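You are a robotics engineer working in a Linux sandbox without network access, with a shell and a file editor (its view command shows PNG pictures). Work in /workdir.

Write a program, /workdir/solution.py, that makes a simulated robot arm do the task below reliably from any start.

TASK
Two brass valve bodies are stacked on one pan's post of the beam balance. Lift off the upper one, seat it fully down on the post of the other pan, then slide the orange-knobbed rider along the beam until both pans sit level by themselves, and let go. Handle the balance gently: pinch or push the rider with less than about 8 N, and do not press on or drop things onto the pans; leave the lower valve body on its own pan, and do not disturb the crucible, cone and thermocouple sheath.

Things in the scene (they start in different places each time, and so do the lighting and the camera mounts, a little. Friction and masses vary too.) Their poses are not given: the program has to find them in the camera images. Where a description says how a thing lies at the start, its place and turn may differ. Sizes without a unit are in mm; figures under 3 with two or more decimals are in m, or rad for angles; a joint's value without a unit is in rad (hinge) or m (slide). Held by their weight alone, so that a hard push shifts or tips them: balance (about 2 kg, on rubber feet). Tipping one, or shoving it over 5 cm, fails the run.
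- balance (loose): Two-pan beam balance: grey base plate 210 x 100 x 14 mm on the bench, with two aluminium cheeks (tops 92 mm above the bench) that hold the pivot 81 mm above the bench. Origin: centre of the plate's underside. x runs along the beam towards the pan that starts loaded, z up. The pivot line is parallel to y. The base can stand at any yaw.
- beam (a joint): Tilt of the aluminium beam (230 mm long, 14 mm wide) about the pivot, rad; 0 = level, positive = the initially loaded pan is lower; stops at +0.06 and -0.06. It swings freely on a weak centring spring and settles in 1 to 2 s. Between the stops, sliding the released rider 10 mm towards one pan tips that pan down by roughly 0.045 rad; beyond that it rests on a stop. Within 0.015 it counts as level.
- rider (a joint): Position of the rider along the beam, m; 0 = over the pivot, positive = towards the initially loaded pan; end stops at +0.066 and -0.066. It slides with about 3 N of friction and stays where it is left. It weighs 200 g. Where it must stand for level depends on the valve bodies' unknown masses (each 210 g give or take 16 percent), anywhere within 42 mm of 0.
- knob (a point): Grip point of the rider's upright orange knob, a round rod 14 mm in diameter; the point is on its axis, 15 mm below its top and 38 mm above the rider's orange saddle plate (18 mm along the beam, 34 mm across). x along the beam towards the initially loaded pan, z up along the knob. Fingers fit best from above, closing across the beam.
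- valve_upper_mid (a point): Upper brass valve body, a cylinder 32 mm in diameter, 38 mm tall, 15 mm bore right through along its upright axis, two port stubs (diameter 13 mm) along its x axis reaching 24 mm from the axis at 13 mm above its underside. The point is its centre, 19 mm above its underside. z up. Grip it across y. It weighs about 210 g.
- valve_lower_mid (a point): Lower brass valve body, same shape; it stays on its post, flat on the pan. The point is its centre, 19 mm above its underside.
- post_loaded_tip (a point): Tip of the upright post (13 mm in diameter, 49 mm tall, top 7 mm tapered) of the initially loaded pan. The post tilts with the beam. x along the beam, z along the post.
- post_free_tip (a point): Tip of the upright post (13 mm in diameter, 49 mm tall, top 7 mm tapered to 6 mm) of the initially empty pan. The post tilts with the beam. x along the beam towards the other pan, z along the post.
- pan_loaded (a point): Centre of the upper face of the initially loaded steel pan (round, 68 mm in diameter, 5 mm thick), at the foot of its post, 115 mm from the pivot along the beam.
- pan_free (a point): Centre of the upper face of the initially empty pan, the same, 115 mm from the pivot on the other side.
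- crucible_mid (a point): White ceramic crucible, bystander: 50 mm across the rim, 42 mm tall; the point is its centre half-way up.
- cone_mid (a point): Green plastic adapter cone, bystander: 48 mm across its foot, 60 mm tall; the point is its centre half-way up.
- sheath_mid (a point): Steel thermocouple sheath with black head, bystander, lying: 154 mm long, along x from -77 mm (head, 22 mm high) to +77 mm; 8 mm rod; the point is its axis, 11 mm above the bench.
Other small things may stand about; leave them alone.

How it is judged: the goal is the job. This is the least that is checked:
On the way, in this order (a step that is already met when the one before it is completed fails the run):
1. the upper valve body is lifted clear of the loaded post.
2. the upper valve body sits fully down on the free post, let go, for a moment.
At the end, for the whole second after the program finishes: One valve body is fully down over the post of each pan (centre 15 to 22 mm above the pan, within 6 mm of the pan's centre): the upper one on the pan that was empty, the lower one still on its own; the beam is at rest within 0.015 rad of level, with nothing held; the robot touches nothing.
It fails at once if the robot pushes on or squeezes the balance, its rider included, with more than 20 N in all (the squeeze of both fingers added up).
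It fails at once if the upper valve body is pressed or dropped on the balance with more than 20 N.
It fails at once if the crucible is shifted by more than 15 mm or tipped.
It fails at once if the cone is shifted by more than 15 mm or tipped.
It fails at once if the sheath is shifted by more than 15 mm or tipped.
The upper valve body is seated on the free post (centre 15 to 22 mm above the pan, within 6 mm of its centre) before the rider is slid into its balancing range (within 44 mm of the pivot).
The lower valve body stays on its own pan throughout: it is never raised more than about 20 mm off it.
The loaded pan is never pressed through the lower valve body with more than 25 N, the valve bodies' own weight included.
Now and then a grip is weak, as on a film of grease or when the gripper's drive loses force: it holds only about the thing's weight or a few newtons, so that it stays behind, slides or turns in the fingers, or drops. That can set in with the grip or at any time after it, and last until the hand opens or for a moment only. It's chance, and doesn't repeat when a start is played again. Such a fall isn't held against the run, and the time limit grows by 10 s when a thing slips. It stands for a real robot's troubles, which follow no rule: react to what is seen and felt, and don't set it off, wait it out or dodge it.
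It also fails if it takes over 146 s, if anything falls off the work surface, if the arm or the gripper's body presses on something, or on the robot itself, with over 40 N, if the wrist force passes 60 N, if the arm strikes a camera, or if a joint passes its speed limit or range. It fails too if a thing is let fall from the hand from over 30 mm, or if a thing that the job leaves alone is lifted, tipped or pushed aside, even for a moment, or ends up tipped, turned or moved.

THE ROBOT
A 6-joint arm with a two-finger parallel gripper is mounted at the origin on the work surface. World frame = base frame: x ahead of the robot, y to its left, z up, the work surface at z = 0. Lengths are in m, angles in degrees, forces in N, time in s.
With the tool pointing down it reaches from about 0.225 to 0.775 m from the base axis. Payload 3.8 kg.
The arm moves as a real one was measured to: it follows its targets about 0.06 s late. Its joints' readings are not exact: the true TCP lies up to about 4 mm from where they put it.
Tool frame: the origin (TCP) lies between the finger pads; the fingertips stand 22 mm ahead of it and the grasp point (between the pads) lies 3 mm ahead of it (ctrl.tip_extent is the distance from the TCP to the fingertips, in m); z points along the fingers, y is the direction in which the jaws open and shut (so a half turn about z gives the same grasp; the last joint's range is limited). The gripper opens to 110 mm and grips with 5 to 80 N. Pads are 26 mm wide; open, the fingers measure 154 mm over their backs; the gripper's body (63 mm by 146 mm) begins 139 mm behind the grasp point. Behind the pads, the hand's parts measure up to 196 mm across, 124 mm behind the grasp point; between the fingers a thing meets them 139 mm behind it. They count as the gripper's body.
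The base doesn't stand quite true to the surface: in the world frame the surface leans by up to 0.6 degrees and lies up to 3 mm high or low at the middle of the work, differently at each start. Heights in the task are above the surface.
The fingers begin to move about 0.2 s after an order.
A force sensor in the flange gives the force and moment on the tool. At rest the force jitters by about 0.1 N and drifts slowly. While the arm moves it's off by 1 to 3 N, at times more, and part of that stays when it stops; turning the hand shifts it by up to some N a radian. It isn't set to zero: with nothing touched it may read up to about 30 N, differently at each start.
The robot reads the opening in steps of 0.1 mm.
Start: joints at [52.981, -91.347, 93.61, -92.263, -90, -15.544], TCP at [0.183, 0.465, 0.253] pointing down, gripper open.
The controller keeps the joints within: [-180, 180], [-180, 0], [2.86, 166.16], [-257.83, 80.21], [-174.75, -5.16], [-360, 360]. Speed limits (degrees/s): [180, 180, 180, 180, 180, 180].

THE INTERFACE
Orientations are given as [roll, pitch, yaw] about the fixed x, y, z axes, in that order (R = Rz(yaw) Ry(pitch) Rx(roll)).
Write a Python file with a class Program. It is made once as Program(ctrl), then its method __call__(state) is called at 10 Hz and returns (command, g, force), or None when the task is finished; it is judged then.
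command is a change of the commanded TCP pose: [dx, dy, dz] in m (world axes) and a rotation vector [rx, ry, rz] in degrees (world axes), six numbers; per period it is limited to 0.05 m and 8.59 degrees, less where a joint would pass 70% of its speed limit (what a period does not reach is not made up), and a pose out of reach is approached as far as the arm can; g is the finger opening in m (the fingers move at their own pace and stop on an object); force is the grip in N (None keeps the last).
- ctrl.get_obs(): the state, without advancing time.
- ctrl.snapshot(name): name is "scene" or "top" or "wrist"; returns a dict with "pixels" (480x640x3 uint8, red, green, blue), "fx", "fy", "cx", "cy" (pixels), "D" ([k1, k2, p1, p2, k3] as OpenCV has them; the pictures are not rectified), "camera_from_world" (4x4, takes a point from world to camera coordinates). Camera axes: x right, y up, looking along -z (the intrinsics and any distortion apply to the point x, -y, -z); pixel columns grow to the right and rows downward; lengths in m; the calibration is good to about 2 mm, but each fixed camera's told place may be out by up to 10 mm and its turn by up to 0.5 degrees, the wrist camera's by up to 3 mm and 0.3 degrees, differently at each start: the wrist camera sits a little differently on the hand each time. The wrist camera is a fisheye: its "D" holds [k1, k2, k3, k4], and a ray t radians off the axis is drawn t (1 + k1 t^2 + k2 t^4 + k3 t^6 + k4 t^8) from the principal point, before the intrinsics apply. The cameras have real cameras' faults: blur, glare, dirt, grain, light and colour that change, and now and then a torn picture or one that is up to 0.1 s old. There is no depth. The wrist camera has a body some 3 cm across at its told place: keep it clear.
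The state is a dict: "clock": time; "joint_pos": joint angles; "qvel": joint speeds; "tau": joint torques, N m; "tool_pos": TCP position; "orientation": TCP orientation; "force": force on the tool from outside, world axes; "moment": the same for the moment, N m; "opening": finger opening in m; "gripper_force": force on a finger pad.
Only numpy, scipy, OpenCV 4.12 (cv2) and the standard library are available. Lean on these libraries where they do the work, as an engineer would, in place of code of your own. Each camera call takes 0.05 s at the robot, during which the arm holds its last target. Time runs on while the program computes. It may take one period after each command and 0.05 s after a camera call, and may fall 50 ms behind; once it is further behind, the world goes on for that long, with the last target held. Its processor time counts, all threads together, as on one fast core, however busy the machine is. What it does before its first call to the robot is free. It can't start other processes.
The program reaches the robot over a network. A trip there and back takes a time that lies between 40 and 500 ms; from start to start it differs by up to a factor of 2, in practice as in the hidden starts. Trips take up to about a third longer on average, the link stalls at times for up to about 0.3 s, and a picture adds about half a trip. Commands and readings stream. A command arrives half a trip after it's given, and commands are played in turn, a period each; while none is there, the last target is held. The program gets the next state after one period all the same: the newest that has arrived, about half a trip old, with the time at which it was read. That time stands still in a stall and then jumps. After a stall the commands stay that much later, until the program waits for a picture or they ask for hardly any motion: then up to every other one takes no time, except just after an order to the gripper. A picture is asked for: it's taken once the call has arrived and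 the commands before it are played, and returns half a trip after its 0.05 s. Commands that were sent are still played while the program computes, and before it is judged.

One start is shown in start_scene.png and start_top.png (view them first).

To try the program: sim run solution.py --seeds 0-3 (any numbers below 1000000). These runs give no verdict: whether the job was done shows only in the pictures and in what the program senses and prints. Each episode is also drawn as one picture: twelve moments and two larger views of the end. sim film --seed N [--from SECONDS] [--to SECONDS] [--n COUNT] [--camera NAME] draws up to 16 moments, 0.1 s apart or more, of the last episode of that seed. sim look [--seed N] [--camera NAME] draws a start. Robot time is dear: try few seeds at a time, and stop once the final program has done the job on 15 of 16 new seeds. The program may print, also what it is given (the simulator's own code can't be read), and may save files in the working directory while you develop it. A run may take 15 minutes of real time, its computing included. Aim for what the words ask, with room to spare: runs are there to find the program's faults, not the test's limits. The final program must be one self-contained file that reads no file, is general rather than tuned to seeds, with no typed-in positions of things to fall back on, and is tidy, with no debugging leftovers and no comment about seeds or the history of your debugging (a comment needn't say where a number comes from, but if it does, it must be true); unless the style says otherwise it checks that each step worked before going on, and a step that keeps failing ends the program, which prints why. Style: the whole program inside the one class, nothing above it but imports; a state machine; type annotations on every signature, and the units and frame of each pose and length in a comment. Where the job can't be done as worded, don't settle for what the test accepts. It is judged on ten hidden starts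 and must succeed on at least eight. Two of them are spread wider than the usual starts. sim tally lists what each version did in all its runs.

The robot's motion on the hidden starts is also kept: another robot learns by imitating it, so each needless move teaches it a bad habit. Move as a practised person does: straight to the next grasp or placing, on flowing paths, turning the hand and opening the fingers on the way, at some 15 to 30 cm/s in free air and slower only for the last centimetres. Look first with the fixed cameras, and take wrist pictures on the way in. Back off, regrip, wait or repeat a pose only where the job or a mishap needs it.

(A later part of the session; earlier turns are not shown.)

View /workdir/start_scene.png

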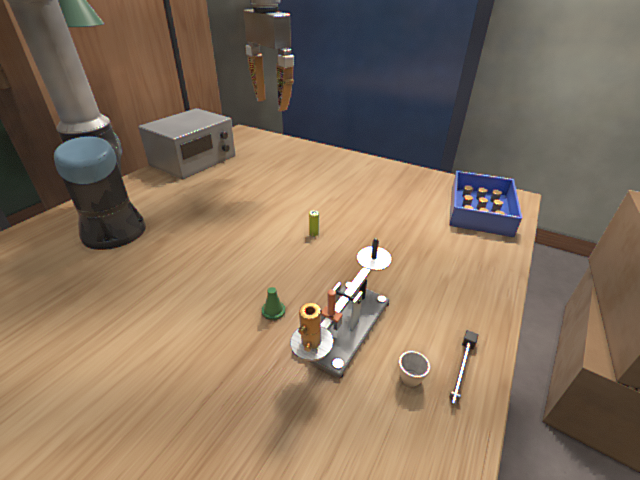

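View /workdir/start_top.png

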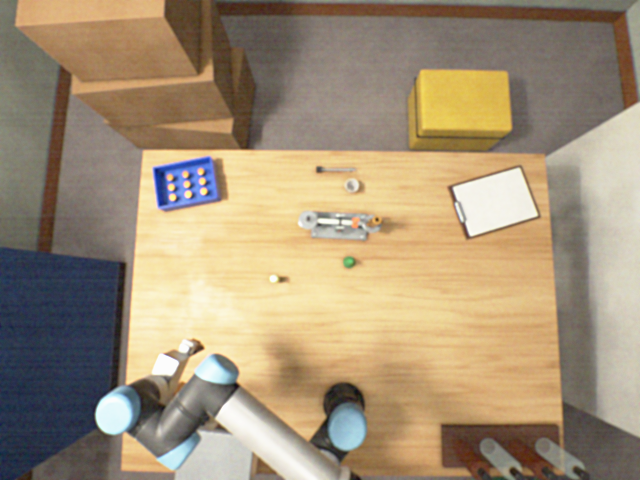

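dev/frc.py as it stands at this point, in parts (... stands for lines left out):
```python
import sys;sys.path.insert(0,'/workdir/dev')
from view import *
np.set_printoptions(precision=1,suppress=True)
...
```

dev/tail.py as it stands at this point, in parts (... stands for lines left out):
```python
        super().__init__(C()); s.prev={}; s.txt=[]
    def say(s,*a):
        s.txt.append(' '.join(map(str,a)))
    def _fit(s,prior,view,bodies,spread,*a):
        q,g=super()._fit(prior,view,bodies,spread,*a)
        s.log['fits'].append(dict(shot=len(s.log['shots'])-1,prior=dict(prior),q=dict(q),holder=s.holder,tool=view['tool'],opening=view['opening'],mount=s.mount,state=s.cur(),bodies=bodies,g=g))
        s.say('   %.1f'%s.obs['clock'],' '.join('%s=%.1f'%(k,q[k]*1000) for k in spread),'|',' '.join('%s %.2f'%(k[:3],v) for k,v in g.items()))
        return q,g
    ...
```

```bash
cd /workdir; sed -i 's/return seen\["upper"\] > self.SEEN and fitted/return seen["upper"] > self.THERE and fitted/; s/        if seen\["upper"\] < self.SEEN:/        if seen["upper"] < self.THERE:/; s/^    HAND_YAW =/    THERE = 0.45          # the same, to tell that a valve body is in a place at all\n    HAND_YAW =/' solution.py
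mkinj(){ cat > dev/inj.py <<E

_P0=Program
class Program(_P0):
    def __call__(s,st):
        r=super().__call__(st)
        if s.tries.get('carry')==1 and r is not None:
            if not hasattr(s,'k'):
                s.k=0; import os; s.k0=$1+os.urandom(1)[0]%$2; print('inject at',s.k0)
            s.k+=1
            if s.k0<=s.k<s.k0+$3: r=(r[0],0.0335,r[2])
        return r
E
}; declare -f mkinj > dev/mk.sh; mkinj 1 1 6; dev/run.sh 20 dev/inj.py; mkinj 6 10 3;  dev/run.sh 21-26 dev/inj.py; python3 dev/txt.py 7 | cut -c1-200
```

```text
seed 20: ran (13.94 s, 0.37 s of it while the program computed)
  peaks (forces smoothed over 0.04 s; joint_speed as a share of its limit): {'wrist_N': 4.84, 'joint_speed': 0.31}
  printed:
    inject at 1
    stopped: lost
    data/r_218795_fd3d.pkl locate approach grasp carry find | tilt 0.0600 
1 run
seed 21: ran (18.4 s, 0.35 s of it while the program computed)
  peaks (forces smoothed over 0.04 s; joint_speed as a share of its limit): {'wrist_N': 3.17, 'joint_speed': 0.49}
  printed:
    inject at 10
    stopped: lost
    data/r_218856_dfd4.pkl locate approach grasp carry aim inspect find | tilt 0.0600 
seed 22: ran (17.08 s, 0.29 s of it while the program computed)
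  peaks (forces smoothed over 0.04 s; joint_speed as a share of its limit): {'wrist_N': 3.11, 'joint_speed': 0.47}
  printed:
    inject at 11
    stopped: lost
    data/r_218857_cbd6.pkl locate approach grasp carry aim inspect find | tilt 0.0600 
seed 23: ran (18.65 s, 0.29 s of it while the program computed)
  peaks (forces smoothed over 0.04 s; joint_speed as a share of its limit): {'wrist_N': 3.32, 'joint_speed': 0.45}
  printed:
    inject at 10
    stopped: lost
    data/r_218856_4be3.pkl locate approach grasp carry aim inspect find | tilt 0.0600 
seed 24: ran (18.96 s, 0.37 s of it while the program computed)
  peaks (forces smoothed over 0.04 s; joint_speed as a share of its limit): {'wrist_N': 3.99, 'joint_speed': 0.45}
  printed:
    inject at 8
    stopped: lost
    data/r_218856_3b3e.pkl locate approach grasp carry aim inspect find | tilt 0.0600 
seed 25: ran (14.77 s, 0.25 s of it while the program computed)
  peaks (forces smoothed over 0.04 s; joint_speed as a share of its limit): {'wrist_N': 4.55, 'joint_speed': 0.33}
  printed:
    inject at 6
    stopped: lost
    data/r_218936_e38e.pkl locate approach grasp carry find | tilt 0.0600 
seed 26: ran (12.92 s, 0.29 s of it while the program computed)
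  peaks (forces smoothed over 0.04 s; joint_speed as a share of its limit): {'wrist_N': 2.92, 'joint_speed': 0.21}
  printed:
    inject at 8
    stopped: lost
    data/r_218938_899a.pkl locate approach grasp carry find | tilt 0.0600 
6 run
== /workdir/data/r_218795_fd3d.pkl
0.0 LOCATE op 110.6 gf 0.0 
0.0 APPROACH op 110.6 gf 0.0 
   5.3 mx=-0.2 my=0.4 mz=1.5 | lef 0.63 rig 0.66
   5.3 x=596.0 y=40.2 z=-1.6 roll=-4.0 pitch=8.2 yaw=143.6 | bas 0.54 bea 0.82 loa 0.81 fre 0.62 rid 0.49 low 0.72 upp 0.63
   5.3 x=596.1 y=40.0 z=-1.4 roll=-6.5 pitch=5.8 yaw=143.2 rider=54.2 lx=0.3 ly=-0.2 ux=0.9 uy=0.1 uyaw=-127.3 | bas 0.53 bea 0.82 loa 0.81 fre 0.62 rid 0.85 low 0.70 upp 0.75 stu 0.36
5.3 GRASP op 70.0 gf 0.0 
7.7 CARRY op 29.9 gf 8.0 
9.8 FIND op 22.1 gf 0.0 
   11.7 x=596.2 y=39.9 z=-1.2 roll=-8.1 pitch=4.0 yaw=141.9 | bas 0.75 bea 0.67 loa 0.85 fre 0.89 rid 0.73 low 0.74 upp 0.71
END stopped: lost 10.8
== /workdir/data/r_218856_3b3e.pkl
0.0 LOCATE op 110.6 gf 0.0 
0.0 APPROACH op 110.6 gf 0.0 
   5.4 mx=2.0 my=-2.1 mz=-0.2 | lef 0.65 rig 0.54
   5.4 x=545.7 y=-30.9 z=-2.9 roll=5.3 pitch=2.0 yaw=42.2 | bas 0.56 bea 0.49 loa 0.55 fre 0.57 rid 0.43 low 0.54 upp 0.68
   5.4 x=545.9 y=-30.9 z=-2.5 roll=4.4 pitch=-2.3 yaw=42.7 rider=63.6 lx=0.4 ly=-0.4 ux=1.1 uy=-0.2 uyaw=-117.4 | bas 0.56 bea 0.53 loa 0.59 fre 0.56 rid 0.67 low 0.66 upp 0.63 stu 0.37
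5.4 GRASP op 70.0 gf 0.0 
7.8 CARRY op 29.9 gf 8.0 
9.7 AIM op 22.8 gf 0.0 
11.2 INSPECT op 22.1 gf 0.0 
   13.8 x=545.7 y=-31.3 z=-3.1 roll=0.8 pitch=-2.5 yaw=43.4 rider=61.7 | bas 0.53 bea 0.32 loa 0.44 fre 0.46 rid 0.56 low 0.51 upp 0.03
   13.8 ux=0.7 uy=1.0 uz=-0.9 | upp 0.05
13.8 FIND op 34.0 gf 0.0 
   16.6 x=544.8 y=-32.2 z=-2.8 roll=0.5 pitch=1.1 yaw=43.0 | bas 0.68 bea 0.51 loa 0.67 fre 0.56 rid 0.71 low 0.46 upp 0.03
END stopped: lost 15.7
== /workdir/data/r_218856_4be3.pkl
0.0 LOCATE op 110.6 gf 0.0 
0.0 APPROACH op 110.6 gf 0.0 
   5.0 mx=-1.6 my=0.6 mz=2.0 | lef 0.60 rig 0.63
   5.0 x=603.8 y=89.9 z=1.4 roll=6.3 pitch=-4.1 yaw=3887.2 | bas 0.73 bea 0.48 loa 0.80 fre 0.00 rid 0.28 low 0.49 upp 0.69
   5.0 x=603.7 y=89.8 z=1.4 roll=5.7 pitch=-6.5 yaw=3888.0 rider=50.9 lx=-0.6 ly=-0.4 ux=0.3 uy=-0.3 uyaw=-167.3 | bas 0.73 bea 0.49 loa 0.80 fre 0.00 rid 0.79 low 0.61 upp 0.72 stu 0.55
5.0 GRASP op 70.0 gf 0.0 
7.4 CARRY op 29.8 gf 8.0 
9.3 AIM op 33.4 gf 0.0 
10.8 INSPECT op 22.1 gf 0.0 
   13.5 x=603.2 y=90.1 z=1.2 roll=1.2 pitch=-4.4 yaw=3889.2 rider=50.4 | bas 0.60 bea 0.52 loa 0.62 fre 0.76 rid 0.71 low 0.72 upp 0.08
   13.5 ux=0.1 uy=-0.0 uz=-1.0 | upp 0.06
13.5 FIND op 34.0 gf 0.0 
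   16.1 x=603.7 y=91.5 z=1.3 roll=1.5 pitch=-0.1 yaw=3888.1 | bas 0.72 bea 0.44 loa 0.73 fre 0.75 rid 0.74 low 0.69 upp 0.05
END stopped: lost 15.3
== /workdir/data/r_218856_dfd4.pkl
0.0 LOCATE op 110.6 gf 0.0 
0.0 APPROACH op 110.6 gf 0.0 
   5.1 mx=-0.3 my=0.5 mz=-0.1 | lef 0.58 rig 0.54
   5.1 x=562.7 y=-54.1 z=1.3 roll=0.0 pitch=-5.7 yaw=3737.0 | bas 0.67 bea 0.74 loa 0.74 fre 0.00 rid 0.28 low 0.54 upp 0.66
   5.1 x=562.5 y=-54.2 z=1.4 roll=0.3 pitch=-8.5 yaw=3737.0 rider=63.6 lx=-0.3 ly=0.2 ux=0.3 uy=0.0 uyaw=103.6 | bas 0.68 bea 0.78 loa 0.75 fre 0.00 rid 0.80 low 0.53 upp 0.66 stu 0.42
5.1 GRASP op 70.0 gf 0.0 
7.4 CARRY op 29.9 gf 8.0 
9.4 AIM op 33.5 gf 0.0 
10.8 INSPECT op 22.1 gf 0.0 
   13.3 x=561.3 y=-53.0 z=1.3 roll=-1.6 pitch=-13.6 yaw=3738.0 rider=63.7 | bas 0.61 bea 0.62 loa 0.71 fre 0.90 rid 0.79 low 0.42 upp 0.10
   13.3 ux=-0.5 uy=-0.9 uz=-0.8 | upp 0.15
13.3 FIND op 34.0 gf 0.0 
   16.1 x=563.0 y=-54.8 z=0.9 roll=0.4 pitch=-14.1 yaw=3738.0 | bas 0.76 bea 0.62 loa 0.76 fre 0.86 rid 0.70 low 0.63 upp 0.15
END stopped: lost 15.2
== /workdir/data/r_218857_cbd6.pkl
0.0 LOCATE op 110.6 gf 0.0 
0.0 APPROACH op 110.6 gf 0.0 
   4.7 mx=-1.8 my=0.9 mz=-2.9 | lef 0.62 rig 0.56
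   4.7 x=627.9 y=-45.6 z=-3.2 roll=2.1 pitch=16.7 yaw=954.9 | bas 0.54 bea 0.62 loa 0.69 fre 0.71 rid 0.79 low 0.74 upp 0.83
   4.7 x=627.7 y=-45.7 z=-3.2 roll=3.2 pitch=16.9 yaw=955.0 rider=56.4 lx=-0.1 ly=0.0 ux=0.1 uy=0.1 uyaw=-308.6 | bas 0.53 bea 0.62 loa 0.67 fre 0.67 rid 0.77 low 0.66 upp 0.83 stu 0.30
4.7 GRASP op 70.0 gf 0.0 
7.0 CARRY op 29.9 gf 8.0 
9.0 AIM op 33.4 gf 0.0 
10.3 INSPECT op 22.1 gf 0.0 
   12.6 x=627.9 y=-45.9 z=-2.1 roll=2.2 pitch=12.3 yaw=954.7 rider=56.4 | bas 0.61 bea 0.53 loa 0.74 fre 0.81 rid 0.78 low 0.70 upp 0.06
   12.6 ux=0.4 uy=0.7 uz=-0.5 | upp 0.07
12.6 FIND op 34.0 gf 0.0 
   15.0 x=627.8 y=-45.1 z=-2.3 roll=1.5 pitch=10.9 yaw=953.9 | bas 0.77 bea 0.54 loa 0.77 fre 0.85 rid 0.83 low 0.86 upp 0.06
END stopped: lost 14.4
== /workdir/data/r_218936_e38e.pkl
0.0 LOCATE op 110.6 gf 0.0 
0.0 APPROACH op 110.6 gf 0.0 
   5.5 mx=-1.5 my=-1.8 mz=0.8 | lef 0.74 rig 0.76
   5.5 x=596.3 y=-59.8 z=-1.5 roll=-16.0 pitch=-1.8 yaw=5468.9 | bas 0.67 bea 0.74 loa 0.85 fre 0.00 rid 0.84 low 0.61 upp 0.56
   5.5 x=596.3 y=-59.8 z=-1.7 roll=-15.9 pitch=2.7 yaw=5468.1 rider=55.1 lx=-0.4 ly=0.2 ux=0.5 uy=0.0 uyaw=304.9 | bas 0.69 bea 0.75 loa 0.85 fre 0.00 rid 0.82 low 0.68 upp 0.61 stu 0.54
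5.5 GRASP op 70.0 gf 0.0 
7.7 CARRY op 29.9 gf 8.0 
10.2 FIND op 22.1 gf 0.0 
   12.6 x=596.3 y=-60.2 z=-2.4 roll=-15.1 pitch=3.5 yaw=5468.1 | bas 0.71 bea 0.74 loa 0.65 fre 0.75 rid 0.79 low 0.33 upp 0.08
END stopped: lost 11.7
== /workdir/data/r_218938_899a.pkl
0.0 LOCATE op 110.6 gf 0.0 
0.0 APPROACH op 110.6 gf 0.0 
   4.6 mx=-3.2 my=-0.7 mz=-0.2 | lef 0.51 rig 0.66
   4.6 x=589.5 y=-113.1 z=-2.1 roll=4.6 pitch=17.0 yaw=1316.5 | bas 0.52 bea 0.79 loa 0.72 fre 0.34 rid 0.30 low 0.53 upp 0.69
   4.6 x=589.5 y=-113.0 z=-1.8 roll=4.3 pitch=13.7 yaw=1317.3 rider=63.6 lx=-0.0 ly=-0.3 ux=0.8 uy=-0.3 uyaw=-284.9 | bas 0.53 bea 0.81 loa 0.70 fre 0.34 rid 0.65 low 0.66 upp 0.70 stu 0.38
4.6 GRASP op 70.0 gf 0.0 
6.8 CARRY op 30.1 gf 8.0 
9.2 FIND op 22.1 gf 0.0 
   10.8 x=589.4 y=-113.4 z=-2.8 roll=1.9 pitch=9.2 yaw=1318.4 | bas 0.63 bea 0.66 loa 0.61 fre 0.75 rid 0.47 low 0.78 upp 0.04
END stopped: lost 10.2
```

```bash
cd /workdir; cat > dev/c.py <<'E'
import sys;sys.path.insert(0,'/workdir/dev')
from view import *
ims=[]
for a in '3b3e 4be3 dfd4 cbd6 e38e 899a'.split():
    L=load(a);ims.append(np.hstack([L['shots'][-2][1]['pixels'],cv2.resize(L['shots'][-1][1]['pixels'][150:450,200:500],(320,320)).repeat(1,0)[:320].tolist() and np.pad(cv2.resize(L['shots'][-1][1]['pixels'][150:450,200:500],(320,320)),((0,160),(0,0),(0,0)))])[...,::-1])
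cv2.imwrite('dev/o.png',np.vstack([np.hstack(ims[i:i+2]) for i in(0,2,4)]))
E
python3 dev/c.py; python3 dev/frc.py fd3d 7.5 10
```

View /workdir/dev/o.png

```text
grasp 7.53 [715.5  58.4 143.4] cmd z 143.4 [0. 0. 0.] 58.4 0.0
carry 7.73 [715.5  58.4 143.5] cmd z 144.0 [-0.6  0.   0. ] 29.9 8.0
carry 7.83 [715.5  58.4 143.4] cmd z 148.5 [-0.3  0.2  0.1] 29.9 8.0
carry 7.93 [715.5  58.4 143.5] cmd z 158.3 [-0.4  0.  -0.2] 29.9 8.0
carry 8.03 [715.5  58.4 143.5] cmd z 170.9 [-0.4  0.1 -0.3] 29.9 8.0
carry 8.13 [715.5  58.4 143.4] cmd z 183.5 [-0.7  0.2 -0.1] 29.9 8.0
carry 8.21 [715.6  58.3 143.5] cmd z 193.2 [-0.5  0.2 -0.3] 29.9 8.0
carry 8.31 [715.5  58.3 143.4] cmd z 197.6 [-0.5  0.2 -0.5] 29.1 20.0
carry 8.43 [715.4  58.4 144. ] cmd z 198.0 [-0.5  0.2 -3.8] 29.1 20.0
carry 8.53 [715.6  58.5 147.7] cmd z 197.7 [-0.   0.3 -2.4] 32.2 0.0
carry 8.62 [716.3  58.6 155.9] cmd z 197.3 [-0.5 -0.5 -2.2] 33.4 0.0
carry 8.72 [717.1  58.8 167.9] cmd z 196.8 [-0.5  0.6 -1.4] 33.5 0.0
carry 8.82 [718.   59.  180.6] cmd z 196.4 [-0.8 -0.2 -0.6] 33.5 0.0
carry 8.93 [717.9  58.9 192.4] cmd z 196.0 [0.3 0.9 0. ] 33.5 0.0
carry 9.03 [713.1  58.3 197.2] cmd z 195.6 [ 2.1  0.8 -0.3] 33.5 0.0
carry 9.10 [705.7  57.2 197.9] cmd z 195.2 [ 1.1  0.3 -0.7] 31.9 0.0
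carry 9.19 [690.   54.9 197.7] cmd z 195.0 [ 1.2  1.4 -0.7] 23.4 0.0
carry 9.29 [667.3  51.6 197.4] cmd z 194.9 [ 1.5  1.2 -0.8] 22.2 0.0
carry 9.43 [633.5  46.8 197. ] cmd z 194.9 [0.3 0.7 0. ] 22.1 0.0
carry 9.53 [605.9  42.8 196.6] cmd z 194.9 [ 0.9 -1.7 -0.4] 22.1 0.0
carry 9.62 [582.5  39.4 196.2] cmd z 195.5 [ 0.4  0.5 -0.9] 22.1 0.0
carry 9.72 [557.1  35.7 195.9] cmd z 198.0 [-0.2 -0.5 -0.1] 22.1 0.0
carry 9.76 [548.7  34.5 195.7] cmd z 198.6 [-0.4  0.   0.3] 22.1 0.0
find 9.82 [532.6  32.2 195.4] cmd z 199.7 [-3.7  1.  -0.1] 22.1 0.0
```

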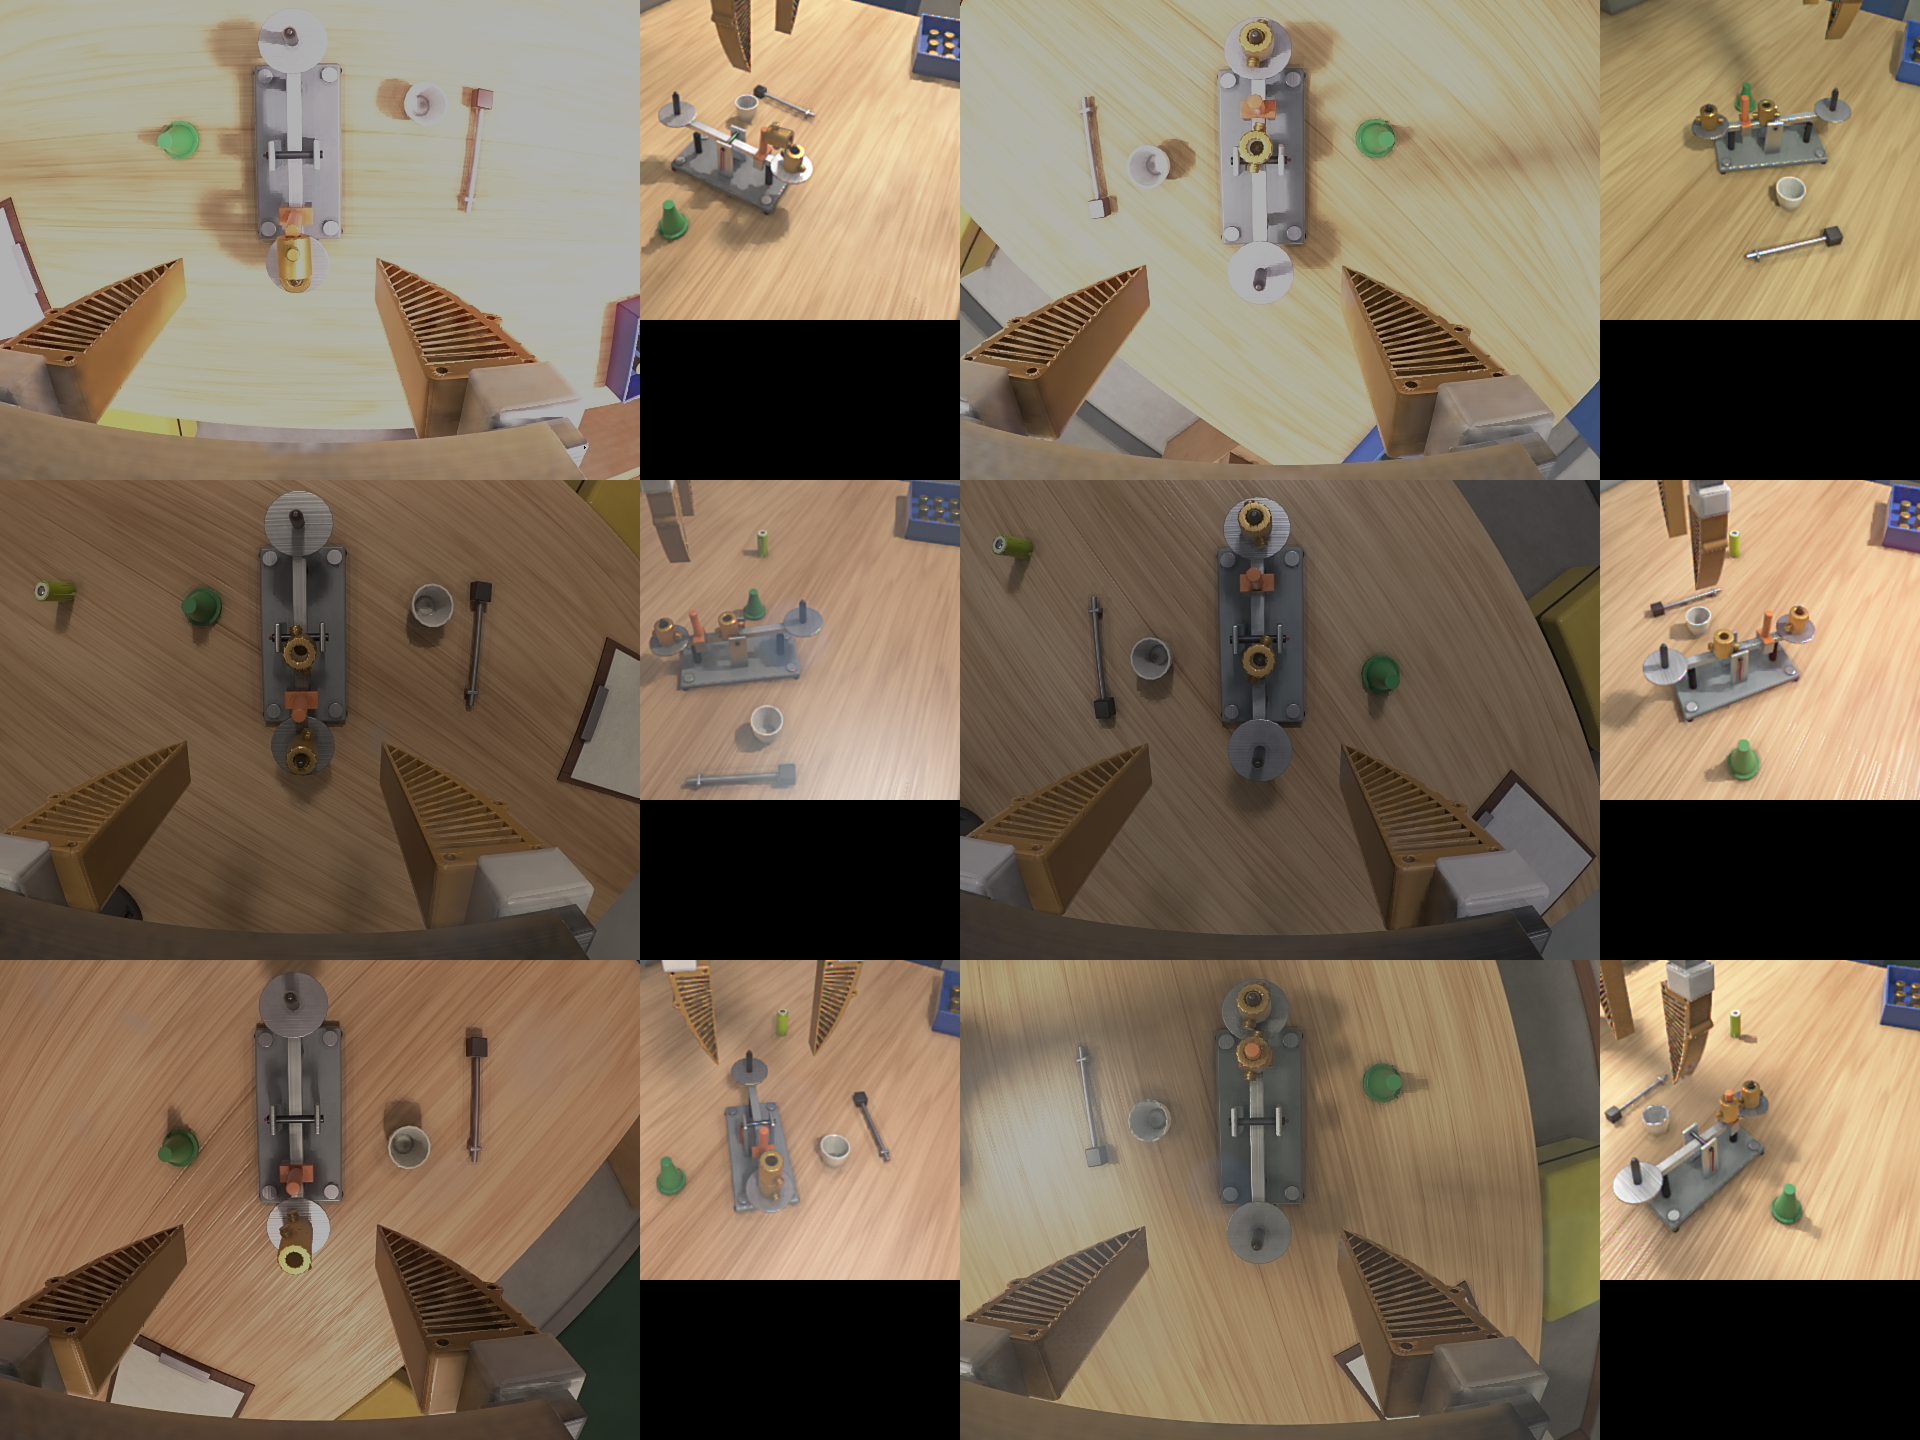

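```bash
cd /workdir; python3 - <<'E'
s=open('solution.py').read()
def R(a,b):
    global s
    assert a in s,a
    s=s.replace(a,b)
def SEC(a,b,new):
    global s
    i=s.index(a);j=s.index(b,i);s=s[:i]+new+s[j:]
R("Scene = dict[str, float] ","Scene = dict[str, Any]   ")
SEC("        # BASE: the balance in","        self.obs: dict",'''        # BASE: the balance's pose; tilt, rider: its joints; lx, ly: the lower valve body on its
        # pan; mx, my, mz: the wrist camera's offset from its told place, tool frame. The upper
        # valve body's pose in the frame named by holder is that of UPPER times the pose lie.
        names = self.BASE + self.UPPER + ("rider", "lx", "ly", "mx", "my", "mz")
        self.scene = dict.fromkeys(names, 0.0) | {
            "tilt": self.STOP, "holder": "loaded", "uz": self.VALVE_H, "lie": np.eye(4)}
''')
R("        self.target = 0.0  ","        self.held_at = np.zeros(3)             # m, the TCP when the valve body was last felt\n        self.overview: Program.View = {}       # the picture in which a dropped body was found\n        self.target = 0.0  ")
R("        self.obs = state\n","        self.obs = state\n        if state[\"gripper_force\"] > 0.2:\n            self.held_at = state[\"tool_pos\"]\n")
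R('''"find": (self._find, 6),''','''"find": (self._find, 6),\n            "fetch": (self._fetch, 5),''')
SEC("    def _grasp","    def _aim",'''    def _grasp(self) -> Steps:
        """Close on the upper valve body, across its stubs."""
        valve = self._frames(self.scene)["upper"]
        yield from self._glide([(self._reach(valve, self.TIP_Z), 0.13, 0.0)])
        return (yield from self._close())

    def _carry(self) -> Steps:
        """Lift the valve body clear of posts and knob, and take it over the free post."""
        self.grip = self.CARRY_GRIP
        legs = [(self._raised(self.pose), 0.15, 0.0),
                (self._place(self.POST_H + 0.025), self.FAST, 0.3)]
        if (yield from self._glide(legs, self._is_holding, brake=True)):
            return "aim"
        return (yield from self._back_off())

''')
R('''gaps = {pan: np.linalg.norm((self.obs["tool_pos"] - f[pan][:3, 3])[:2])
                for pan in ("loaded", "free")}''','''gaps = {pan: np.linalg.norm((self.held_at - f[pan][:3, 3])[:2]) for pan in ("loaded", "free")}''')
R("gaps[pan] > 0.04","gaps[pan] > 0.012")
SEC("    def _find","    # ------------------------------------------------------------------ hand poses",'''    def _find(self) -> Steps:
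        """Look for a dropped valve body from high over the balance."""
        self.opening = 0.11
        side = 0.07 if self.tries["find"] % 2 else -0.07  # m; a second look is from the other side
        over = self._reach(self._frames(self.scene)["base"], 0.28) @ self._frame(0.06, side)
        yield from self._glide([(over, self.FAST, 0.0)])
        view = yield from self._look()
        q, seen = self._refit_balance(self.scene, view, {"tilt": 0.02, "rider": 0.003})
        if seen["base"] < self.SEEN:
            return "find"
        self.scene = q
        for pan, then in (("free", "inspect"), ("loaded", "approach")):
            self._expect_on(pan)
            if self._is_seated(self.scene, view):
                return then
        found = self._search_valve(self.scene, view)
        if not found:
            return "find"
        self.scene, self.overview = found, view
        return "fetch"

    def _fetch(self) -> Steps:
        """Measure the dropped valve body from close by, and grip it where there is room."""
        self.opening = self.WIDE
        f = self._frames(self.scene)
        centre = f["upper"] @ [0, 0, self.VALVE_H / 2, 1]
        over = self.pose.copy()
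        over[:3, 3] = *centre[:2], max(centre[2] + 0.08, f["base"][2, 3] + 0.19)
        yield from self._glide([(over, self.FAST, 0.0)])
        view = yield from self._look()
        q, _ = self._refit_balance(self.scene, view, {})
        drift = self._frames(q)["base"] @ np.linalg.inv(f["base"])
        q, seen = self._fit_dropped(q, view, self.overview | {"tool": drift @ self.overview["tool"]})
        if seen["upper"] < self.SEEN:
            return "find"
        self.scene = q
        grasp = self._plan_grasp()
        if grasp is None:
            return "stopped: the dropped valve body lies where the fingers cannot grip it"
        self.opening = self.NARROW
        yield from self._glide([(self._raised(grasp), self.FAST, 0.0), (grasp, 0.12, 0.2)])
        return (yield from self._close())

''')
R("    CAGE =","    NARROW = 0.056        # m, the same where there is little room\n    CAGE =")
SEC("    def _place","    def _at_knob",'''    def _place(self, height: float) -> np.ndarray:
        """TCP pose that puts the held body's underside at height (m) on the free post's axis.

        The jaws keep their heading as nearly as the arm's reach allows.
        """
        f = self._frames(self.scene)
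        in_valve = np.linalg.inv(f["upper"]) @ self.pose
        jaws = f["free"][:3, :3].T @ self.pose[:3, 1]
        keep = np.arctan2(jaws[1], jaws[0]) - np.arctan2(in_valve[1, 1], in_valve[0, 1])
        poses = [f["free"] @ self._frame(z=height, yaw=keep + turn) @ in_valve
                 for turn in sorted(np.radians(np.arange(-180, 180, 15)), key=abs)]
        return next(filter(self._is_in_reach, poses), poses[0])

    @staticmethod
    def _is_in_reach(pose: np.ndarray) -> bool:
        """Whether a TCP pose points down, or leans so that the wrist stays in the arm's reach."""
        wrist = pose @ [0, 0, -0.32, 1]
        return pose[2, 2] < -0.98 or 0.28 < np.linalg.norm(wrist[:2]) < 0.7

    def _raised(self, grasp: np.ndarray) -> np.ndarray:
        """The TCP pose grasp, lifted until the valve body clears posts and knob by 0.03 m."""
        f = self._frames(self.scene)
        up = f["upper"][:3, 2] if f["upper"][2, 2] > 0.9 else np.array([0.0, 0.0, 1.0])
        height = (np.linalg.inv(f["base"]) @ f["upper"])[2, 3]
        return self._frame(*up * max(0.172 - height, 0.03)) @ grasp

    def _plan_grasp(self) -> np.ndarray | None:
        """The most upright TCP pose that grips the valve body's upper end and touches nothing."""
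        f = self._frames(self.scene)
        options = []
        for spin, lean, depth in product(np.radians(np.arange(0, 360, 15)),
                                         np.radians(np.arange(-45, 46, 15)), (0.018, 0.011, 0.004)):
            grasp = (f["upper"] @ self._frame(z=0.031, pitch=lean, yaw=spin)
                     @ self._frame(z=self.ctrl.tip_extent - depth, roll=np.pi))
            slant = np.arccos(-grasp[2, 2])
            if slant < 0.9 and abs(grasp[2, 1]) < 0.35 and self._is_in_reach(grasp):
                turn = Rotation.from_matrix(grasp[:3, :3] @ self.pose[:3, :3].T).magnitude()
                options.append((slant + abs(lean) + 0.2 * turn - 40 * depth, grasp))
        finger = np.vstack([s["edges"][::2, 0] for s in self.solids if s["body"] == "left"])
        finger = np.vstack([finger, finger * [0, 1, 1]])
        body = np.array(list(product((-0.1, -0.032, 0.032), np.linspace(-0.08, 0.08, 9),
                                     (-0.2,)))).tolist()
        body += product((-0.032, 0.032), np.linspace(-0.08, 0.08, 9), (-0.125,))

        def hand(opening: float) -> np.ndarray:  # points on the hand, m, tool frame
            left = finger + [0, opening / 2, 0]
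            points = np.vstack([left, left * [1, -1, 1], body])
            return np.c_[points, np.ones(len(points))]

        def touches(points: np.ndarray, bodies: Iterable[str]) -> bool:
            return any(((s["planes"] @ np.linalg.inv(f[s["body"]]) @ points).max(0) < 0.0015).any()
                       for s in self.solids if s["body"] in bodies)

        for _, grasp in sorted(options, key=lambda option: option[0]):
            shut = grasp @ hand(0.032).T
            path = np.hstack([shut] + [pose @ hand(self.NARROW).T
                                       for pose in np.linspace(grasp, self._raised(grasp), 8)])
            if ((np.linalg.inv(f["base"]) @ path)[2].min() > 0.002
                    and not touches(shut, ("stubs",)) and not touches(path, self.BALANCE)):
                return grasp
        return None

''')
R("from typing import Any","from itertools import product\nfrom typing import Any")
SEC("    def _hand_over","    # ------------------------------------------------------------------ motion",'''    def _moved(self, q: Scene, holder: str, pose: np.ndarray) -> Scene:
        """q with the upper valve body at pose in holder's frame; UPPER turns it about its centre."""
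        centre = (pose @ [0, 0, self.VALVE_H / 2, 1])[:3]
        return q | dict(zip(self.UPPER, [*centre, 0.0, 0.0, 0.0]),
                        holder=holder, lie=self._frame(*-centre) @ pose)

    def _expect_on(self, pan: str) -> None:
        """Take the upper valve body to be down on that pan's post."""
        f = self._frames(self.scene)
        stubs = f[pan][:3, :3].T @ f["upper"][:3, 0]
        self.scene.update(dict.fromkeys(self.UPPER, 0.0), holder=pan, lie=np.eye(4),
                          uz=self.VALVE_H if pan == "loaded" else 0.0,
                          uyaw=np.arctan2(stubs[1], stubs[0]))

''')
R("np.arange(-0.84, 0.85, 0.07)","np.arange(-0.84, 0.85, 0.07)")
SEC("    def _close","    def _is_holding",'''    def _close(self) -> Steps:
        """Close on the valve body, anew if the grip feels weak; returns the next state's name."""
        wide = self.opening
        for _ in range(3):
            self.opening, self.grip = self.SHUT, self.LIGHT_GRIP
            closed = 0
            for _ in range(25):
                yield from self._hold(self.PERIOD)
                closed += self.obs["opening"] < 0.034
                if closed and self._is_holding() and self.obs["gripper_force"] > self.grip / 2:
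                    f = self._frames(self.scene)
                    self.scene = self._moved(self.scene, "hand", np.linalg.inv(f["hand"]) @ f["upper"])
                    return "carry"
                if closed > 4:
                    break
            if not self._is_holding():
                break
            self.opening = wide
            yield from self._hold(0.6)
            while self.obs["opening"] < 0.034:
                yield from self._hold(self.PERIOD)
        self.held_at = self.obs["tool_pos"]
        return (yield from self._back_off())

''')
R('f[self.holder] @ frame(*[q[name] for name in self.UPPER])','(f[q["holder"]] @ frame(*[q[name] for name in self.UPPER])\n                                   @ q["lie"])')
R('self.holder in','q["holder"] in')
R('"world": np.eye(4), ','')
R('''rimmed & (edges[:, 2:, 2].max(1) > 0.999)''','''rimmed & (np.abs(edges[:, 2:, 2]).max(1) > 0.999)''')
R("those of the top face always do","those of the end faces always do")
R("(0.0081, 0.03), (0.0081","(0.0081, 0), (0.0081")
SEC("    def _fit(","    def _fit_mount",'''    def _match(self, q: Scene, view: View, bodies: Iterable[str], names: Iterable[str],
               radius: float) -> list[np.ndarray]:
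        """For each outline point: its body, weight, the gap (pixels) to the nearest strong edge
        within radius, trust in that edge (0..1), and its motion across the edge per unit of names.
        """
        outline = self._outline(q, view, bodies)
        normals = outline["normals"]
        if not len(normals):
            return []
        offsets = np.arange(-radius, radius + 0.01, 0.125)
        trials = outline["pixels"][:, None] + offsets[:, None] * normals[:, None]
        profile = cv2.GaussianBlur(self._contrast(view["sharp"], trials, normals), (17, 1), 3)
        inner, offsets = profile[:, 1:-1], offsets[1:-1]
        peaks = inner * (inner > profile[:, :-2]) * (inner >= profile[:, 2:])
        best = (peaks * np.exp(-(offsets / radius) ** 2)).argmax(1)
        power = peaks[np.arange(len(best)), best] ** 2
        slopes = np.einsum("ni,nik->nk", normals, self._jacobian(q, view, outline, names))
        return [outline["body"], outline["weights"], offsets[best], power / (power + 9), slopes]

    def _fit(self, prior: Scene, views: list[View], bodies: Iterable[str], spread: dict[str, float],
             radii: Iterable[float] = (4, 3, 2, 2)) -> tuple[Scene, dict[str, float]]:
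        """Pull the outline onto the pictures' edges, searching within radii (pixels) in turn.

        spread holds the standard deviations of the fitted quantities about prior. Also returns,
        per body, the share of its outline that lies on an edge.
        """
        q, sigma = prior, np.array(list(spread.values()))
        for radius in radii:
            matches = [self._match(q, view, bodies, spread, radius) for view in views]
            if not all(matches):
                return prior, dict.fromkeys(bodies, 0.0)
            owner, weights, gaps, trust, slopes = map(np.concatenate, zip(*matches))
            slopes *= sigma
            pull = np.array([prior[name] - q[name] for name in spread]) / sigma
            change = np.zeros(len(sigma))
            for _ in range(8):  # reweighted least squares with a Cauchy loss
                misses = (gaps - slopes @ change) / (radius / 4)
                weighted = slopes.T * (2 * trust * weights / (1 + misses ** 2))
                change = np.linalg.solve(weighted @ slopes + np.eye(len(sigma)),
                                         weighted @ gaps + pull)
            q = q | {name: q[name] + step for name, step in zip(spread, change * sigma)}
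        hits = trust * (np.abs(gaps - slopes @ change) < 1)
        return q, {body: hits[owner == body].sum() / ((owner == body).sum() + 3) for body in bodies}

''')
import re
s=re.sub(r"self\._fit\((\w+), view,",r"self._fit(\1, [view],",s)
R('play = {"uy": 0.0005, "upitch": 0.01, "uyaw": 0.1}','play = {"uy": 0.0005, "upitch": 0.01}')
s+='''
    def _search_valve(self, q: Scene, view: View) -> Scene | None:
        """Try the upper valve body standing and lying at each brassy spot of the picture."""
        brass = cv2.GaussianBlur(self._colour_cues(view["pixels"])[..., 2], (0, 0), 6)
        for body in self.FINGERS + ("lower",):
            pixels = np.int32(self._outline(q, view, (body,))["pixels"])
            if len(pixels):
                hull = cv2.convexHull(pixels)
                cv2.fillConvexPoly(brass, hull, 0)
                cv2.polylines(brass, [hull], True, 0, 2 if body == "lower" else 20)
        f = self._frames(q, view)
        camera = np.linalg.inv(f["base"]) @ f["camera"]
        lies = [np.eye(4)] + [self._frame(roll=np.pi / 2, yaw=yaw)
                              for yaw in np.radians(np.arange(0, 180, 15))]
        trials = []
        for _ in range(3):
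            spot = cv2.minMaxLoc(brass[:420])[3]
            cv2.circle(brass, spot, 25, 0, -1)
            x, y = cv2.fisheye.undistortPoints(np.float64([[spot]]), view["lens"], view["D"])[0, 0]
            ray = camera[:3, :3] @ [x, -y, -1]
            for height, lie in product((0.02, 0.1, 0.135), lies):  # m: on bench, beam, stack
                centre = camera[:3, 3] + ray * (height - camera[2, 3]) / ray[2]
                if height < 0.05 or (np.abs(centre[:2]) < [0.16, 0.04]).all():
                    pose = self._frame(*centre) @ lie @ self._frame(z=-self.VALVE_H / 2)
                    trial = self._scan(self._moved(q, "base", pose), view, ("upper",),
                                       dict.fromkeys(("ux", "uy"), (0.014, 0.001)))
                    trials.append((self._support(trial, view, ("upper",)), trial))
        spread = dict(zip(self.UPPER, (0.003, 0.003, 0.005, 0.15, 0.15, 0.15)))
        fits = [self._fit(trial, [view], ("upper",), spread, (3, 2, 2))
                for _, trial in sorted(trials, key=lambda pair: -pair[0])[:8]]
        best, seen = max(fits, key=lambda fit: fit[1]["upper"])
        return best if seen["upper"] > self.SEEN else None

    def _fit_dropped(self, q: Scene, view: View, overview: View) -> tuple[Scene, dict[str, float]]:
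        """Fit the dropped valve body's whole pose to the overview and a closer picture."""
        views = [view, overview]
        f = self._frames(q, overview)
        ray = np.array([q["ux"], q["uy"], q["uz"]]) - (np.linalg.inv(f["base"]) @ f["camera"])[:3, 3]
        ray /= np.linalg.norm(ray)
        trials = [q | {name: q[name] + depth * part for name, part in zip(self.UPPER, ray)}
                  for depth in np.arange(-0.039, 0.04, 0.003)]
        trials.sort(key=lambda trial: -self._support(trial, view, ("upper",)))
        spread = dict(zip(self.UPPER, (0.003, 0.003, 0.005, 0.15, 0.15, 0.15)))
        q, seen = max((self._fit(trial, views, ("upper",), spread, (5, 4, 3, 2, 2))
                       for trial in trials[:4]), key=lambda fit: fit[1]["upper"])
        f = self._frames(q)
        pose = np.linalg.inv(f["base"]) @ f["upper"]
        ends = [pose, pose @ self._frame(z=self.VALVE_H, roll=np.pi)]
        trials = [self._moved(q, "base", end @ self._frame(yaw=spin))
                  for end in ends if end[2, 2] > -0.7 for spin in np.radians(np.arange(0, 180, 7.5))]
        return max(trials, key=lambda trial: sum(
            self._support(trial, each, ("stubs",)) for each in views)), seen
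'''
R('''        lens = np.array([[view["fx"], 0, view["cx"]], [0, view["fy"], view["cy"]], [0, 0, 1]])\n''','')
R('lens, view["D"])[0]\n','view["lens"], view["D"])[0]\n')
R('''                       "opening": self.obs["opening"],
''','''                       "opening": self.obs["opening"], "lens": lens,
''')
R('        return shot | {"tool"','''        lens = np.array([[shot["fx"], 0, shot["cx"]], [0, shot["fy"], shot["cy"]], [0, 0, 1]])\n        return shot | {"tool"''')
open('solution.py','w').write(s)
t=open('dev/tail.py').read()
t=t.replace("def _fit(s,prior,view,bodies,spread,*a):\n        q,g=super()._fit(prior,view,bodies,spread,*a)","def _fit(s,prior,views,bodies,spread,*a):\n        q,g=super()._fit(prior,views,bodies,spread,*a);view=views[0]").replace("holder=s.holder","holder=q['holder']").replace("tool=view['tool']","tool=view['tool']@s._frame(yaw=-s.HAND_YAW)")
t=t.replace("                s.res=r\n","                s.res=r; s.log.setdefault('scenes',[]).append((n[1:],len(s.log['shots'])-1,dict(s.scene)))\n")
open('dev/tail.py','w').write(t)
t=open('dev/view.py').read().replace("p.holder=f['holder'];","").replace("p,v=mk(L,f);ims.append(over(p,f['q'],v,3)[330:1230,:])","p,v=mk(L,f);q=[x[2] for x in L['scenes'] if x[1]==i][0];ims.append(over(p,q if q['holder']!='hand' or f['holder']=='hand' else f['q'],v,3)[:1230,:])")
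open('dev/view.py','w').write(t)
E
cat > dev/c.py <<'E'
import sys,time;sys.path.insert(0,'/workdir/dev')
from view import *
np.set_printoptions(precision=1,suppress=True,linewidth=220)
ims=[]
for a in '3b3e 4be3 dfd4 cbd6 e38e 899a'.split():
    L=load(a);f=dict(L['fits'][-1]);f['tool']=f['tool']@Program._frame(yaw=-.0125);p,v=mk(L,f);q=f['q']|dict(holder='free',lie=np.eye(4),ux=0,uy=0,uz=0);t=time.time()
    r=p._search_valve(q,v);print(a,time.time()-t,r and np.array([r[k]*1000 for k in p.UPPER]),r and p._frames(r)['upper'][2,2], r and p._fit(r,[v],('upper',),{'ux':.001})[1])
    if r:
        p.scene=r;t=time.time();g=p._plan_grasp();print(time.time()-t,g is not None and (np.linalg.inv(p._frames(r)['upper'])@g)[:3]*[1,1,1,1000])
    ims.append(over(p,r or q,v,3)[:1000,600:1230])
cv2.imwrite('dev/o.png',np.vstack([np.hstack(ims[i:i+3]) for i in(0,3)]))
E
python3 dev/c.py
```

View /workdir/dev/o.png

```text
3b3e 1.6390044689178467 [113.2  -6.3  22.9 -30.5  -4.3  29.6] 0.02997910464419545 {'upper': np.float64(0.8660415302623402)}
0.0841524600982666 False
4be3 1.0204133987426758 [ -77.6  437.1   22.4  263.7 -124.7 -120.2] 0.2874271357418559 {'upper': np.float64(0.7366736376727069)}
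0.06899738311767578 False
dfd4 0.972935676574707 [-228.5  379.6   20.3   52.6  -99.8   -0.8] 0.9921269170804521 {'upper': np.float64(0.5329851737389197)}
0.1483900547027588 [[ 1.  0. -0. -0.]
 [ 0. -1. -0. -0.]
 [-0.  0. -1. 35.]]
cbd6 0.9803194999694824 [  94.9 -481.7   15.4 -189.6  174.4  -71.8] -0.2608538117183561 {'upper': np.float64(0.6613642994950457)}
0.07263374328613281 False
e38e 1.6420845985412598 [134.6  -1.5 102.9  24.7 -55.6   1.7] 0.9985988635258636 {'upper': np.float64(0.8624418158280222)}
1.6553261280059814 False
899a 1.1365108489990234 [ -45.8 -477.7   16.3 -110.6  175.3 -151.9] -0.213022880793279 {'upper': np.float64(0.5732275125931721)}
0.08303189277648926 False
```

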